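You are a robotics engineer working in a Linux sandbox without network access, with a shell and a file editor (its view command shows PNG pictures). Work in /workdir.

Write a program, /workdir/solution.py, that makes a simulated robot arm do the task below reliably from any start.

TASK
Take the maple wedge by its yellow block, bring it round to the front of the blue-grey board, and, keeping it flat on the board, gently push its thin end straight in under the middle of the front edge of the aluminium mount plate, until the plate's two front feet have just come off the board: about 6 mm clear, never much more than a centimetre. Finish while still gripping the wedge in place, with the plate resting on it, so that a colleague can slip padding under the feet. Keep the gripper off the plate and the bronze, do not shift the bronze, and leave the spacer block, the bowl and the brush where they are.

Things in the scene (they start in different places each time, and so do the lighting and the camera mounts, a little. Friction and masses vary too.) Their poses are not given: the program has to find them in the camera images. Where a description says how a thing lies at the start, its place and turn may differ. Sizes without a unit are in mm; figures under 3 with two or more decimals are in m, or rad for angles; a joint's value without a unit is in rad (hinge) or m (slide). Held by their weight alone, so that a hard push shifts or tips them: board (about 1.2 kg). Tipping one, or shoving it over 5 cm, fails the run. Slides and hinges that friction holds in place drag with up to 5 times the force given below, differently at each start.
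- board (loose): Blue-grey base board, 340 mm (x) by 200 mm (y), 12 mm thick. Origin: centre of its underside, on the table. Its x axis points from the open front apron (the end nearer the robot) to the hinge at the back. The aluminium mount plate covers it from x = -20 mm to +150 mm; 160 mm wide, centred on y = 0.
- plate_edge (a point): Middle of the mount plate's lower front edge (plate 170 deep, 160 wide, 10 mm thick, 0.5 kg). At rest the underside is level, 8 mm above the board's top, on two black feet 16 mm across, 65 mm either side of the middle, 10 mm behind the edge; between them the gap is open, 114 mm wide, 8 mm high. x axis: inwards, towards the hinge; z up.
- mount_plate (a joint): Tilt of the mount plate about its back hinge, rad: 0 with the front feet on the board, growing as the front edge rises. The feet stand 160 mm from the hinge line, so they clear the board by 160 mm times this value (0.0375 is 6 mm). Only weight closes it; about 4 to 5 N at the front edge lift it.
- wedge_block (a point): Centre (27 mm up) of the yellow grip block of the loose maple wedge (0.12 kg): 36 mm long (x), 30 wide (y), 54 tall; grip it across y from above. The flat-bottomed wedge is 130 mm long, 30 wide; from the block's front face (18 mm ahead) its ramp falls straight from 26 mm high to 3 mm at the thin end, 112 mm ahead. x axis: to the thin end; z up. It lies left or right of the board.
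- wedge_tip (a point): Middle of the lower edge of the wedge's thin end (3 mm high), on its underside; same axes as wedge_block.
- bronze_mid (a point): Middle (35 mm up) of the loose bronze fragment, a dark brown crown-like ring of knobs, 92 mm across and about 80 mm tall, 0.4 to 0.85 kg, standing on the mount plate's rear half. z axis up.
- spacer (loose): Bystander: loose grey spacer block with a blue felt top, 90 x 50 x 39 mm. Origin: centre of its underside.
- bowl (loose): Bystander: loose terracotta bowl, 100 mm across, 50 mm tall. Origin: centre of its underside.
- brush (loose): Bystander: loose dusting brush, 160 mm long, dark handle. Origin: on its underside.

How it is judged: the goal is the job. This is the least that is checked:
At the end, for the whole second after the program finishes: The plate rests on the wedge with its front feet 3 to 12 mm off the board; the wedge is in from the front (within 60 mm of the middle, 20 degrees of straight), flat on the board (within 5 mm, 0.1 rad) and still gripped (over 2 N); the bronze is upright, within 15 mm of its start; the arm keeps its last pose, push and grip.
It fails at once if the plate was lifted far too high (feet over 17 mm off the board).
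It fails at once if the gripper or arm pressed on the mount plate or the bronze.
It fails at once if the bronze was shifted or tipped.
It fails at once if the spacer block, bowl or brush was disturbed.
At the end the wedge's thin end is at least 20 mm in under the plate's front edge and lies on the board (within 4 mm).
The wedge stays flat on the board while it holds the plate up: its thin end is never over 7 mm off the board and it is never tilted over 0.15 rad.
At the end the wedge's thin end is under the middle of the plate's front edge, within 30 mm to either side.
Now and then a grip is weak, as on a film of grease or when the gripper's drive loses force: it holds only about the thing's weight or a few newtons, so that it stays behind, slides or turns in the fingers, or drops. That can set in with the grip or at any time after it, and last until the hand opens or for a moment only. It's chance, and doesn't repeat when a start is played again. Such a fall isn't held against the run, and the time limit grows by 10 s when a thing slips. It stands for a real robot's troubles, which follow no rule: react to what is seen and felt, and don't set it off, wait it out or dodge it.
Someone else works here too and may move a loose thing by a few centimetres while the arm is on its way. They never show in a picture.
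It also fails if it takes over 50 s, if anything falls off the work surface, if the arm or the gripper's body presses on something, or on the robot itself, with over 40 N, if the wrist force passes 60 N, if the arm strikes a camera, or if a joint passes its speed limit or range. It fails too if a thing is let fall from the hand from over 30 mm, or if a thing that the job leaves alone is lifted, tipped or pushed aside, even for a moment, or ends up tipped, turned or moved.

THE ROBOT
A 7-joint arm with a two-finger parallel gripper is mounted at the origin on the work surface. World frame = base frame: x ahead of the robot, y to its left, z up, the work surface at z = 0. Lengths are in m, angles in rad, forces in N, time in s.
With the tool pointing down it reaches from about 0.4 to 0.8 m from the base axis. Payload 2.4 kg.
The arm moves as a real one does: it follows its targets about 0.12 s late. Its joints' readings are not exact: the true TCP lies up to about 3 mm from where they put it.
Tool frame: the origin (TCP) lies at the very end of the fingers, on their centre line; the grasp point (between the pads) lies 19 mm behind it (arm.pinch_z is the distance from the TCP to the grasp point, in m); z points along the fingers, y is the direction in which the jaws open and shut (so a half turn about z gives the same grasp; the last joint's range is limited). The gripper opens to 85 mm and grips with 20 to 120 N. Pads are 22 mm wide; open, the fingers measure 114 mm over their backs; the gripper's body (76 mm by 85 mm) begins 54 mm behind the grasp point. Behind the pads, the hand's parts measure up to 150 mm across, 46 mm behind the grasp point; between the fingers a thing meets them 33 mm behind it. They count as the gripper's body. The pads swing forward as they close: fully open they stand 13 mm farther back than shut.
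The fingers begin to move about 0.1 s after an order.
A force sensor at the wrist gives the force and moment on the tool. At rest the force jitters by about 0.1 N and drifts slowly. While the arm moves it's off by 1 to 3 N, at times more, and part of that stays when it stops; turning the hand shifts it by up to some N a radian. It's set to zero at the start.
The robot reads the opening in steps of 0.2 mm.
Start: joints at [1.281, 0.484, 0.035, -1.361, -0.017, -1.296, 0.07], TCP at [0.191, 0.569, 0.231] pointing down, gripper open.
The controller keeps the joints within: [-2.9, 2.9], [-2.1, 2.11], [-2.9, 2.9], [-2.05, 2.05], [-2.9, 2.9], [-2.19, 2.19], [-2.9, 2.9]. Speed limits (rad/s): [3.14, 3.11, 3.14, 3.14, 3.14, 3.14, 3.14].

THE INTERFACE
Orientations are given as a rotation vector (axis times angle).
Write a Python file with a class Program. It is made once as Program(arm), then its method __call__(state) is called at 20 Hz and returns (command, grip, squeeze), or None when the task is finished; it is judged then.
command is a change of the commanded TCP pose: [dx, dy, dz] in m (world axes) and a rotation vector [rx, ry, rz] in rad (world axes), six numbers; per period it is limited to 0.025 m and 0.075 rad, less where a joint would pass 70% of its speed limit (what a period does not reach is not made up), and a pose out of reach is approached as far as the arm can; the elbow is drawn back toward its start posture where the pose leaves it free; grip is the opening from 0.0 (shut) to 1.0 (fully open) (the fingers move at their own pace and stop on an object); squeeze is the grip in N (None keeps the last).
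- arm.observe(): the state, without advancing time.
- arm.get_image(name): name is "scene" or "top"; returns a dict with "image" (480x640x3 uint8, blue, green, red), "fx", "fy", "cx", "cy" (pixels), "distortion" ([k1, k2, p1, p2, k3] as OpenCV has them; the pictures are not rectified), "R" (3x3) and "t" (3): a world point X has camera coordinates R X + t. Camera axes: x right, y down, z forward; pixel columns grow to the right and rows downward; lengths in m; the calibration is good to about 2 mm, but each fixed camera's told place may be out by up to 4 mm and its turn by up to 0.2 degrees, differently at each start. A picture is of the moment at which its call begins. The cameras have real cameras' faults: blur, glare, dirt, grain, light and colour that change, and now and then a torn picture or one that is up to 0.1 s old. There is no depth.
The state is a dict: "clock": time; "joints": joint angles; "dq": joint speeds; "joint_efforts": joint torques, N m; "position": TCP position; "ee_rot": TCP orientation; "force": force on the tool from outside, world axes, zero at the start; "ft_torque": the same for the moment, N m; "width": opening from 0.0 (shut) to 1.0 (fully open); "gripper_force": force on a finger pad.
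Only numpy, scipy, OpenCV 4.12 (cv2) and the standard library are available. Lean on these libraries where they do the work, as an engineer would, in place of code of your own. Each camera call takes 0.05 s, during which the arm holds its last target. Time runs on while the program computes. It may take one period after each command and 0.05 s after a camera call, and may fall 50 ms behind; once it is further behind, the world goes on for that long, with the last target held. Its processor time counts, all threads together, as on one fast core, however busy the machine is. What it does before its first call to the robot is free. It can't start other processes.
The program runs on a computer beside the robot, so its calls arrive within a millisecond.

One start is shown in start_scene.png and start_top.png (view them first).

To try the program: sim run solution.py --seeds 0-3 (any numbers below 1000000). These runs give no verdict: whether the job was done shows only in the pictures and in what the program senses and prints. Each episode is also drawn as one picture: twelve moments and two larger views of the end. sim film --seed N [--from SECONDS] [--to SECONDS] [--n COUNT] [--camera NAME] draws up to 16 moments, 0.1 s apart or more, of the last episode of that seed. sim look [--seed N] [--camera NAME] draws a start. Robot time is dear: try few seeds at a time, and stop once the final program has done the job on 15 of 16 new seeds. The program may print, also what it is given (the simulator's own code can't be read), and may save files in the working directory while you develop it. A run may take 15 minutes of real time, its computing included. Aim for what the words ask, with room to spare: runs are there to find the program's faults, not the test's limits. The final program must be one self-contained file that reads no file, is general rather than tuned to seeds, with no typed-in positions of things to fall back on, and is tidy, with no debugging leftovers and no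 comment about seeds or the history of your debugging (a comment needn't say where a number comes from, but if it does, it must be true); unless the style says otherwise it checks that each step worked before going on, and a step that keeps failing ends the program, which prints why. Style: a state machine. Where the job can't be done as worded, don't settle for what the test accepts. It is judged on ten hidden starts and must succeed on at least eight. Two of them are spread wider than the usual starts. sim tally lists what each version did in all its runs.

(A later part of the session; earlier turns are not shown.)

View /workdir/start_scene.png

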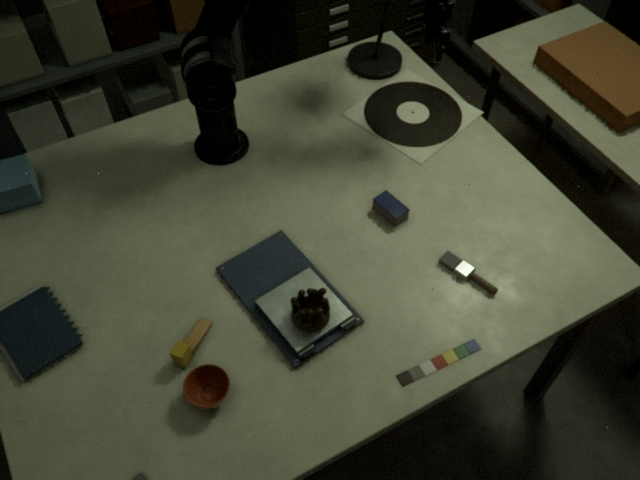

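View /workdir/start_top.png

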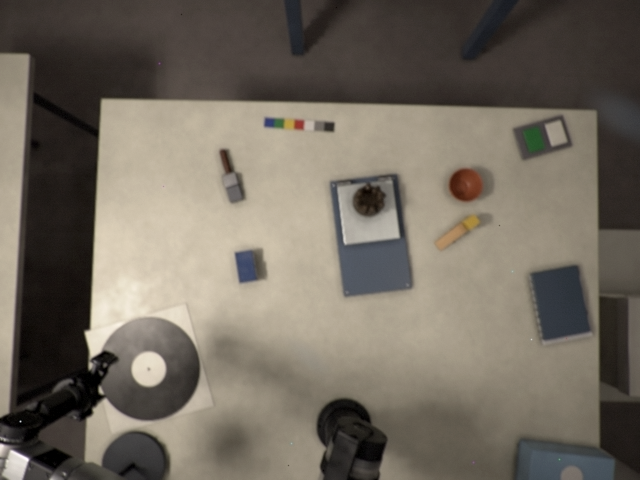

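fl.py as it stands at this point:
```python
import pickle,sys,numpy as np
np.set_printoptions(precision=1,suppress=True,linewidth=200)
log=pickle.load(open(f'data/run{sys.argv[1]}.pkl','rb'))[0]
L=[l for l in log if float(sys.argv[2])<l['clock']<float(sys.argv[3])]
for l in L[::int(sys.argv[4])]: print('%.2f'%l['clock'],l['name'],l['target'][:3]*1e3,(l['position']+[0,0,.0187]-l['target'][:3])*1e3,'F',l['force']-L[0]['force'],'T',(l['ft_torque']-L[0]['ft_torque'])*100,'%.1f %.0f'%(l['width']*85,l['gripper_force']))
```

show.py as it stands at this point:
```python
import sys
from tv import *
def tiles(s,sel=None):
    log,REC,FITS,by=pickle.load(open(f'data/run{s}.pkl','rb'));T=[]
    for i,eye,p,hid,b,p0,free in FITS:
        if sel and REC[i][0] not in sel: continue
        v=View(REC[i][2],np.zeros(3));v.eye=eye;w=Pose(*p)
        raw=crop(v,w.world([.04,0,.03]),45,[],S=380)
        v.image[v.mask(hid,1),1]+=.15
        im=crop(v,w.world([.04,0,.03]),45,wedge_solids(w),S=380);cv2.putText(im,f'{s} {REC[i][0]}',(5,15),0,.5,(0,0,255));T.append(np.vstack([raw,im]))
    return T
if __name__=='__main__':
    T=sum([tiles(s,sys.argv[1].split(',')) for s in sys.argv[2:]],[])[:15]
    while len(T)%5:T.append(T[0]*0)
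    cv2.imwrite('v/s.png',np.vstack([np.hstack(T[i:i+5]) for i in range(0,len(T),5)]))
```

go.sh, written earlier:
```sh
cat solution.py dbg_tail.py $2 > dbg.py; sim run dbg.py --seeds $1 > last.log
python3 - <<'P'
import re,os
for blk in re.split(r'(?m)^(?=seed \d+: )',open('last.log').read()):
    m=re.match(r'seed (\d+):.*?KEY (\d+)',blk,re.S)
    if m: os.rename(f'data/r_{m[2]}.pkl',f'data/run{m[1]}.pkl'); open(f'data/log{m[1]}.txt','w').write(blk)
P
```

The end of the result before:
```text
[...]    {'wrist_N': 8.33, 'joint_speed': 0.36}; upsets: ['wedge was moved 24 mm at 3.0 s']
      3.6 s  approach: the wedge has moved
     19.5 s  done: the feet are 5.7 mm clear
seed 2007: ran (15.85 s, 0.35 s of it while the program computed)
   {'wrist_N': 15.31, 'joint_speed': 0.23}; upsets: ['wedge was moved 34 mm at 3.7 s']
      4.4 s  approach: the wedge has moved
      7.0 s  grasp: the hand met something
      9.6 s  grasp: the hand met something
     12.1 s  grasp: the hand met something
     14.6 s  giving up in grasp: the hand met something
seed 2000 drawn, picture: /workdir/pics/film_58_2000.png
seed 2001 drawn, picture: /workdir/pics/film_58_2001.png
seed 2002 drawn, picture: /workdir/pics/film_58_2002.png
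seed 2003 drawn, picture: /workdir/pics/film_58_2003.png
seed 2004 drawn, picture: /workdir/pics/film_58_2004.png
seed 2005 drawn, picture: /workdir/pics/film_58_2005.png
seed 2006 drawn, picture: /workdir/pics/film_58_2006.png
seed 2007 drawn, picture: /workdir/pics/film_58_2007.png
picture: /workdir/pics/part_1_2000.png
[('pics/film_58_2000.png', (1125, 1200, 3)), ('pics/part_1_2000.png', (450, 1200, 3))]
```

```bash
cd /workdir; echo "TMAX=8.5" > i2.py; bash go.sh 2007 i2.py; cut -c1-130 last.log; python3 fl.py 2007 6.3 7.5 1; echo "TMAX=18" > i2.py; bash go.sh 2000 i2.py; grep -v ' B ' last.log | cut -c1-130; echo "TMAX=30" > i2.py; bash go.sh 2004 i2.py; grep -v ' B ' last.log | cut -c1-130; python3 show.py survey,approach,carry 2007 2000
```

View /workdir/v/s.png

```text
seed 2007: ran (9.83 s, 0.33 s of it while the program computed)
  peaks (forces smoothed over 0.04 s; joint_speed as a share of its limit): {'wrist_N': 15.3, 'joint_speed': 0.23}; upsets: ['wedg
  printed:
      0.0 > survey [190.7 568.5 249.6] yaw 1.25 lean 0.00 w 85.0 gf 0 q7 0.07 q4 -1.36 
          B [541.4  90.9] 0.097 lift 0.0 q 0.85
          B [537.   88.3] 0.094 lift 0.0 q 0.94
          W 2 xyyw [ 629.5 -298.2    0. ] d [-0.5  1.8  0. ] yaw -2.77 dy 0.018 pitch 0.000 q 0.96
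      0.1 > approach [190.7 568.5 249.6] yaw 1.25 lean 0.00 w 85.0 gf 0 q7 0.07 q4 -1.36 
          B [539.   89.5] 0.094 lift -0.4 q 0.95
          W 1 xyyw [ 642.6 -308.5    0. ] d [ 13.1 -10.3   0. ] yaw -2.75 dy 0.023 pitch 0.000 q 0.71
          W 1 xyyw [ 662.3 -303.4    0. ] d [2.3 1.6 0. ] yaw -2.78 dy 0.013 pitch 0.000 q 0.97
      4.4 s  approach: the wedge has moved
      4.4 > approach [ 629.7 -298.4  175. ] yaw -2.77 lean -0.00 w 59.9 gf 0 q7 2.24 q4 -1.00 
          B [539.   89.5] 0.094 lift -0.3 q 0.92
          W 1 xyyw [ 661.4 -303.6    0. ] d [-0.9 -0.2  0. ] yaw -2.77 dy 0.010 pitch 0.000 q 0.97
      5.6 > grasp [ 663.  -303.3   95.1] yaw -2.78 lean -0.00 w 59.9 gf 0 q7 2.33 q4 -0.98 
      7.0 s  grasp: the hand met something
      7.0 > put_down [ 662.2 -304.3   34.1] yaw -2.77 lean -0.00 w 59.9 gf 8 q7 2.36 q4 -1.05 
      7.0 > release [ 662.2 -304.3   34.1] yaw -2.77 lean -0.00 w 59.9 gf 8 q7 2.36 q4 -1.05 
          B [539.   89.5] 0.094 lift -0.3 q 0.94
          W 1 xyyw [ 661.3 -303.6    0. ] d [-0.  0.  0.] yaw -2.77 dy -0.000 pitch 0.000 q 0.97
      8.0 > approach [ 662.3 -303.6   95.4] yaw -2.77 lean -0.00 w 59.9 gf 0 q7 2.39 q4 -1.02 
          B [538.9  89.5] 0.094 lift -0.4 q 0.94
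          W 1 xyyw [ 661.3 -303.6    0. ] d [-0. -0.  0.] yaw -2.77 dy 0.000 pitch 0.000 q 0.97
      8.0 > grasp [ 662.3 -303.6   95.4] yaw -2.77 lean -0.00 w 59.9 gf 0 q7 2.39 q4 -1.02 
    KEY 451031
seed 2007 drawn, picture: /workdir/pics/film_59_2007.png
1 run
6.33 grasp [ 661.4 -303.6   67. ] [ 0.8  0.1 10.8] F [0. 0. 0.] T [0. 0. 0.] 59.9 0
6.38 grasp [ 661.4 -303.6   63. ] [ 0.5  0.2 10.5] F [-0.3 -0.2 -0.6] T [0.1 0.6 0.1] 59.9 0
6.43 grasp [ 661.4 -303.6   59. ] [ 0.3  0.3 10. ] F [-0.5 -0.4 -0.4] T [0.4 1.5 0.1] 59.9 0
6.48 grasp [ 661.4 -303.6   55. ] [0.2 0.3 9.7] F [-0.3 -0.8 -0.7] T [0.2 0.3 0.1] 59.9 0
6.53 grasp [ 661.4 -303.6   51. ] [0.1 0.3 9.5] F [-0.1 -1.  -0.4] T [ 0.  -0.5 -0.1] 59.9 0
6.58 grasp [ 661.4 -303.6   47. ] [0.1 0.3 9.4] F [ 0.  -0.6 -0.5] T [ 0.9 -0.1  0.2] 59.9 0
6.63 grasp [ 661.4 -303.6   43.5] [0.1 0.3 8.9] F [ 0.2 -0.2 -0.5] T [-0.7 -0.5  0.3] 59.9 0
6.68 grasp [ 661.4 -303.6   40.4] [0.1 0.3 8.1] F [-0.3 -0.1 -0.3] T [0.  0.3 1. ] 59.9 0
6.73 grasp [ 661.4 -303.6   37.7] [0.  0.4 7.1] F [-0.2 -0.1 -0. ] T [0.8 0.1 0.1] 59.9 0
6.78 grasp [ 661.4 -303.6   35.5] [-0.   0.4  6.1] F [-0.4 -0.2 -0.5] T [0.7 1.5 0.6] 59.9 0
6.83 grasp [ 661.4 -303.6   33.7] [-0.   0.4  5. ] F [-0.2 -0.6 -0.3] T [ 0.5  0.9 -0.1] 59.9 0
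6.88 grasp [ 661.4 -303.6   32.3] [-0.   0.4  4. ] F [-0.1 -0.2 -0.3] T [ 0.3  0.2 -0.2] 59.9 0
6.93 grasp [ 661.4 -303.6   31.5] [0.  0.4 3.1] F [-0.5  0.4  3. ] T [-9.2 -3.7 -1.1] 59.9 2
6.98 grasp [ 661.4 -303.6   31. ] [ 0.3 -0.1  3.2] F [-2.5  1.6 14.8] T [-9.8 14.2 -3.2] 59.9 8
7.03 grasp [ 661.7 -303.8   34.2] [ 0.4 -0.6 -0.1] F [-2.6  1.3 16.5] T [-15.6  16.2  -4. ] 59.9 8
7.08 release [ 661.7 -303.8   35.3] [ 0.6 -0.8 -1.1] F [-2.3  0.6 11.5] T [-16.3  16.6  -3.2] 59.9 6
7.13 release [ 661.7 -303.8   37.5] [ 0.8 -0.8 -3.1] F [-0.8 -0.7  2.9] T [-15.4   4.2  -1.5] 59.9 1
7.18 release [ 661.7 -303.8   40.9] [ 0.6 -0.3 -6.1] F [-0.1 -0.3 -0.5] T [ 0.  -1.   0.6] 59.9 0
7.23 release [ 661.7 -303.8   45.3] [-0.1  0.4 -9.5] F [ 0.2 -0.  -0.6] T [0.6 0.1 0.5] 59.9 0
7.28 release [ 661.7 -303.8   50.9] [ -0.5   0.8 -12.5] F [-0.1 -0.2 -0.9] T [1.1 0.5 0.5] 59.9 0
7.33 release [ 661.7 -303.8   57.5] [ -1.1   1.  -15.3] F [ 0.1  0.4 -0.7] T [ 0.3 -0.   0.4] 59.9 0
7.38 release [ 661.7 -303.8   64.3] [ -1.5   1.1 -16.7] F [-0.5 -0.1 -0.6] T [ 0.7  1.  -0.3] 59.9 0
7.43 release [ 661.7 -303.8   71. ] [ -1.3   0.9 -16.8] F [-0.5 -0.7 -0.4] T [0.5 1.1 0.4] 59.9 0
7.48 release [ 661.7 -303.8   77.8] [ -0.8   0.7 -16.2] F [ 0.2 -0.2 -0.5] T [0.3 1.1 1.2] 59.9 0
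seed 2000: ran (19.32 s, 0.27 s of it while the program computed)
  peaks (forces smoothed over 0.04 s; joint_speed as a share of its limit): {'wrist_N': 16.19, 'joint_speed': 0.32}; upsets: ['wed
  printed:
      0.0 > survey [190.7 568.5 249.6] yaw 1.25 lean 0.00 w 85.0 gf 0 q7 0.07 q4 -1.36 
          W 2 xyyw [492.4 372.3   0. ] d [ 2.4 -2.7  0. ] yaw -0.99 dy -0.016 pitch 0.000 q 0.95
      0.1 > approach [190.7 568.5 249.6] yaw 1.25 lean 0.00 w 85.0 gf 0 q7 0.07 q4 -1.36 
          W 1 xyyw [511.6 371.    0. ] d [19.3 -1.2  0. ] yaw -1.00 dy -0.003 pitch 0.000 q 0.92
      3.0 s  approach: the wedge has moved
      3.0 > approach [492.8 372.9 175.2] yaw -0.99 lean -0.00 w 59.9 gf 0 q7 1.57 q4 -1.32 
          W 1 xyyw [511.6 371.1   0. ] d [-0.   0.1  0. ] yaw -0.99 dy 0.004 pitch 0.000 q 0.92
      4.2 > grasp [511.6 371.2  94.5] yaw -1.00 lean -0.00 w 59.9 gf 0 q7 1.59 q4 -1.37 
          W 1 xy [511.4 374.8   0.3] d [-0.4  3.3  0. ] yaw -0.99 dy 0.000 pitch 0.000 q 0.85
      6.3 > lift [511.7 371.5  31.3] yaw -0.99 lean -0.00 w 29.5 gf 59 q7 1.64 q4 -1.43 ('depth 22.4 F', array([0.3, 0.2, 0.2]))
          W 1 xy [512.  375.3  28.4] d [0.4 0.4 0. ] yaw -0.99 dy 0.000 pitch 0.000 q 0.84
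      7.4 > carry [512.  371.7  59.4] yaw -0.99 lean -0.00 w 29.5 gf 59 q7 1.66 q4 -1.43 ('depth 22.7 F', array([ 0.1, -0.1, -1.6]
          plan [ 51.2  37.2 -99.2] [ 46.8  24.  -49.4] [42.3 10.9  0.5] True
          W 1 xy [429.3 109.6  29.1] d [ 5.6 -3.2  0. ] yaw 0.00 dy 0.000 pitch 0.000 q 0.00
          W 1 xypt [451.  102.7  29.1] d [ 27.3 -10.1   0. ] yaw 0.00 dy 0.000 pitch -0.245 q 0.00
      9.6 s  carry: the wedge has slipped in the fingers
      9.6 > put_down [423.6 109.2  60.1] yaw 0.00 lean -0.00 w 29.5 gf 59 q7 0.31 q4 -2.03 ('depth -16.1 F', array([-0.1, -0.5, -1
     12.2 > release [423.6 109.4  35.4] yaw 0.00 lean -0.00 w 29.5 gf 59 q7 0.26 q4 -2.03 ('depth -16.0 F', array([-0.5, -0.8, -1.
          W 1 xyyw [425.2 110.5   0. ] d [ 1.5 -2.5  0. ] yaw -0.04 dy -0.041 pitch 0.000 q 0.84
          W 1 xyyw [426.2 109.5   0. ] d [11.2 -5.5  0. ] yaw 2.93 dy 0.412 pitch 0.000 q 0.85
     13.6 > approach [423.4 109.4  95.2] yaw 0.00 lean -0.00 w 59.9 gf 0 q7 0.27 q4 -1.99 ('depth -16.4 F', array([-0.5, -0.8, -0.
          W 1 xyyw [426.8 110.3   0. ] d [0.7 0.8 0. ] yaw 3.07 dy 0.148 pitch 0.000 q 0.85
     14.6 > grasp [426.4 109.8  95.5] yaw -0.21 lean -0.00 w 59.9 gf 0 q7 0.47 q4 -1.97 ('depth -234.6 F', array([-0.5, -0.6, -0.3
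          W 1 xy [496.5 101.4   0.7] d [69.3 -9.3  0. ] yaw 3.07 dy 0.000 pitch 0.000 q 0.00
     16.6 > lift [427.3 110.7  31.7] yaw -0.07 lean -0.00 w 29.3 gf 61 q7 0.31 q4 -2.01 ('depth -236.1 F', array([-1.6,  1.1, 15.8
          W 1 xy [442.1 107.5  28.2] d [15.2 -3.1  0. ] yaw 3.07 dy 0.000 pitch 0.000 q 0.00
     17.8 > carry [426.8 110.7  59.2] yaw -0.07 lean -0.00 w 29.3 gf 59 q7 0.32 q4 -1.99 ('depth -236.6 F', array([-0. ,  0.1, -1.
          plan [ 42.7  11.1 307.3] [ 44.3  25.  462.3] [ 45.9  20.9 514. ] True
    KEY 552645
seed 2000 drawn, picture: /workdir/pics/film_60_2000.png
1 run
seed 2004: ran (31.3 s, 0.25 s of it while the program computed)
  peaks (forces smoothed over 0.04 s; joint_speed as a share of its limit): {'wrist_N': 7.95, 'joint_speed': 0.41}; upsets: ['wedg
  printed:
      0.0 > survey [190.7 568.5 249.6] yaw 1.25 lean 0.00 w 85.0 gf 0 q7 0.07 q4 -1.36 
          W 2 xyyw [ 614.  -332.6    0. ] d [ 4.  -2.6  0. ] yaw 3.06 dy -0.009 pitch 0.000 q 0.95
      0.1 > approach [190.7 568.5 249.6] yaw 1.25 lean 0.00 w 85.0 gf 0 q7 0.07 q4 -1.36 
          W 1 xyyw [ 623.6 -329.7    0. ] d [9.7 2.9 0. ] yaw 3.06 dy -0.004 pitch 0.000 q 0.00
          W 1 xyyw [ 615.6 -298.8    0. ] d [0.6 1.2 0. ] yaw 3.05 dy -0.022 pitch 0.000 q 0.94
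      4.0 s  approach: the wedge has moved
      4.0 > approach [ 614.7 -332.2  174.8] yaw -0.08 lean -0.00 w 59.9 gf 0 q7 -0.41 q4 -1.05 
          W 1 xyyw [ 614.9 -298.5    0. ] d [-0.7  0.3  0. ] yaw 3.06 dy 0.011 pitch 0.000 q 0.94
      5.2 > grasp [ 616.3 -297.5   95.2] yaw -0.09 lean -0.00 w 59.9 gf 0 q7 -0.34 q4 -1.20 
          W 1 xy [ 613.8 -295.8   -0.1] d [-1.2  2.3  0. ] yaw 3.06 dy 0.000 pitch 0.000 q 0.81
      7.2 > lift [ 614.9 -298.1   30.9] yaw -0.08 lean -0.00 w 29.3 gf 59 q7 -0.31 q4 -1.26 ('depth -50.4 F', array([ 0.2,  0.4, -
          W 1 xy [ 613.3 -296.5   28.3] d [-0.6 -0.6  0. ] yaw 3.06 dy 0.000 pitch 0.000 q 0.80
      8.4 > carry [ 615.1 -298.2   59.3] yaw -0.08 lean -0.00 w 29.3 gf 59 q7 -0.30 q4 -1.25 ('depth -50.2 F', array([-0.1,  0.1, 
          plan [ 61.5 -29.8 306.1] [ 53.8 -29.4 360.6] [ 46.2 -29.  415.1] True
     10.0 > put_down [ 462.1 -290.1   60.2] yaw 1.01 lean -0.00 w 29.3 gf 59 q7 -1.41 q4 -1.77 ('depth -159.6 F', array([ 1. ,  2.
     12.5 > release [ 461.7 -289.7   35.3] yaw 1.01 lean -0.00 w 29.3 gf 59 q7 -1.48 q4 -1.75 ('depth -159.8 F', array([ 0.9,  2.5
          W 1 xyyw [ 466.4 -292.     0. ] d [ 6.5 -4.   0. ] yaw 4.17 dy 0.017 pitch 0.000 q 0.91
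     13.9 > approach [ 461.7 -289.6   95.4] yaw 1.01 lean -0.00 w 59.9 gf 0 q7 -1.50 q4 -1.71 ('depth -160.4 F', array([0.8, 2.4, 
          W 1 xyyw [ 466.7 -292.4    0. ] d [ 0.3 -0.4  0. ] yaw 4.16 dy -0.007 pitch 0.000 q 0.91
     17.1 > grasp [ 467.3 -291.3   95.3] yaw -2.11 lean -0.00 w 59.9 gf 0 q7 1.37 q4 -1.58 ('depth -154.9 F', array([-3.7,  1.7,  
          W 1 xy [ 467.8 -293.5    0.5] d [ 0.7 -1.3  0. ] yaw -2.12 dy 0.000 pitch 0.000 q 0.92
     19.1 > lift [ 467.1 -292.2   31.5] yaw -2.12 lean -0.00 w 29.7 gf 58 q7 1.47 q4 -1.66 ('depth -155.9 F', array([0.3, 0.3, 2.1
          W 1 xy [ 468.1 -293.    28.7] d [-0.3  0.7  0. ] yaw -2.12 dy 0.000 pitch 0.000 q 0.92
     20.3 > carry [ 467.7 -292.5   59.7] yaw -2.12 lean -0.00 w 29.7 gf 58 q7 1.52 q4 -1.66 ('depth -155.3 F', array([ 0.2,  0.1, 
          plan [  46.8  -29.2 -212.1] [  44.3  -27.3 -156.6] [ 41.8 -19.4   9.8] True
          W 1 xy [ 428.7 -195.9   28.7] d [11.6 -1.3  0. ] yaw 0.10 dy 0.000 pitch 0.000 q 0.87
          W 1 xypt [ 419.3 -194.7   28.7] d [-9.4  1.2  0. ] yaw 0.10 dy 0.000 pitch 0.163 q 0.88
     22.8 s  carry: the wedge has slipped in the fingers
     22.8 > put_down [ 416.7 -194.1   59.7] yaw 0.10 lean -0.00 w 29.7 gf 58 q7 -0.36 q4 -2.02 ('depth -15.8 F', array([ 4.2, -1.2
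     25.4 > release [ 417.7 -194.1   35.3] yaw 0.10 lean -0.00 w 29.7 gf 58 q7 -0.45 q4 -1.99 ('depth -14.8 F', array([ 4.4, -1.1,
          W 1 xyyw [ 430.8 -194.6    0. ] d [1.1 1.3 0. ] yaw 0.05 dy -0.050 pitch 0.000 q 0.92
     26.9 > approach [ 417.7 -194.1   95.4] yaw 0.10 lean -0.00 w 59.9 gf 0 q7 -0.48 q4 -1.94 ('depth -15.1 F', array([ 4. , -1.1,
          W 1 xyyw [ 430.6 -194.6    0. ] d [-0.2  0.   0. ] yaw 0.05 dy -0.001 pitch 0.000 q 0.91
     27.7 > grasp [ 430.9 -194.2   95.2] yaw 0.05 lean -0.00 w 59.9 gf 0 q7 -0.42 q4 -1.91 ('depth -2.6 F', array([ 3.9, -1.3,  0.
          W 1 xy [ 428.9 -194.3    0.4] d [-1.6 -0.   0. ] yaw 0.05 dy 0.000 pitch 0.000 q 0.88
     29.8 > lift [ 430.5 -194.3   31.4] yaw 0.05 lean -0.00 w 29.3 gf 60 q7 -0.44 q4 -1.94 ('depth -3.0 F', array([ 1.2, -0.5,  3.
    KEY 694240
seed 2004 drawn, picture: /workdir/pics/film_61_2004.png
1 run
```

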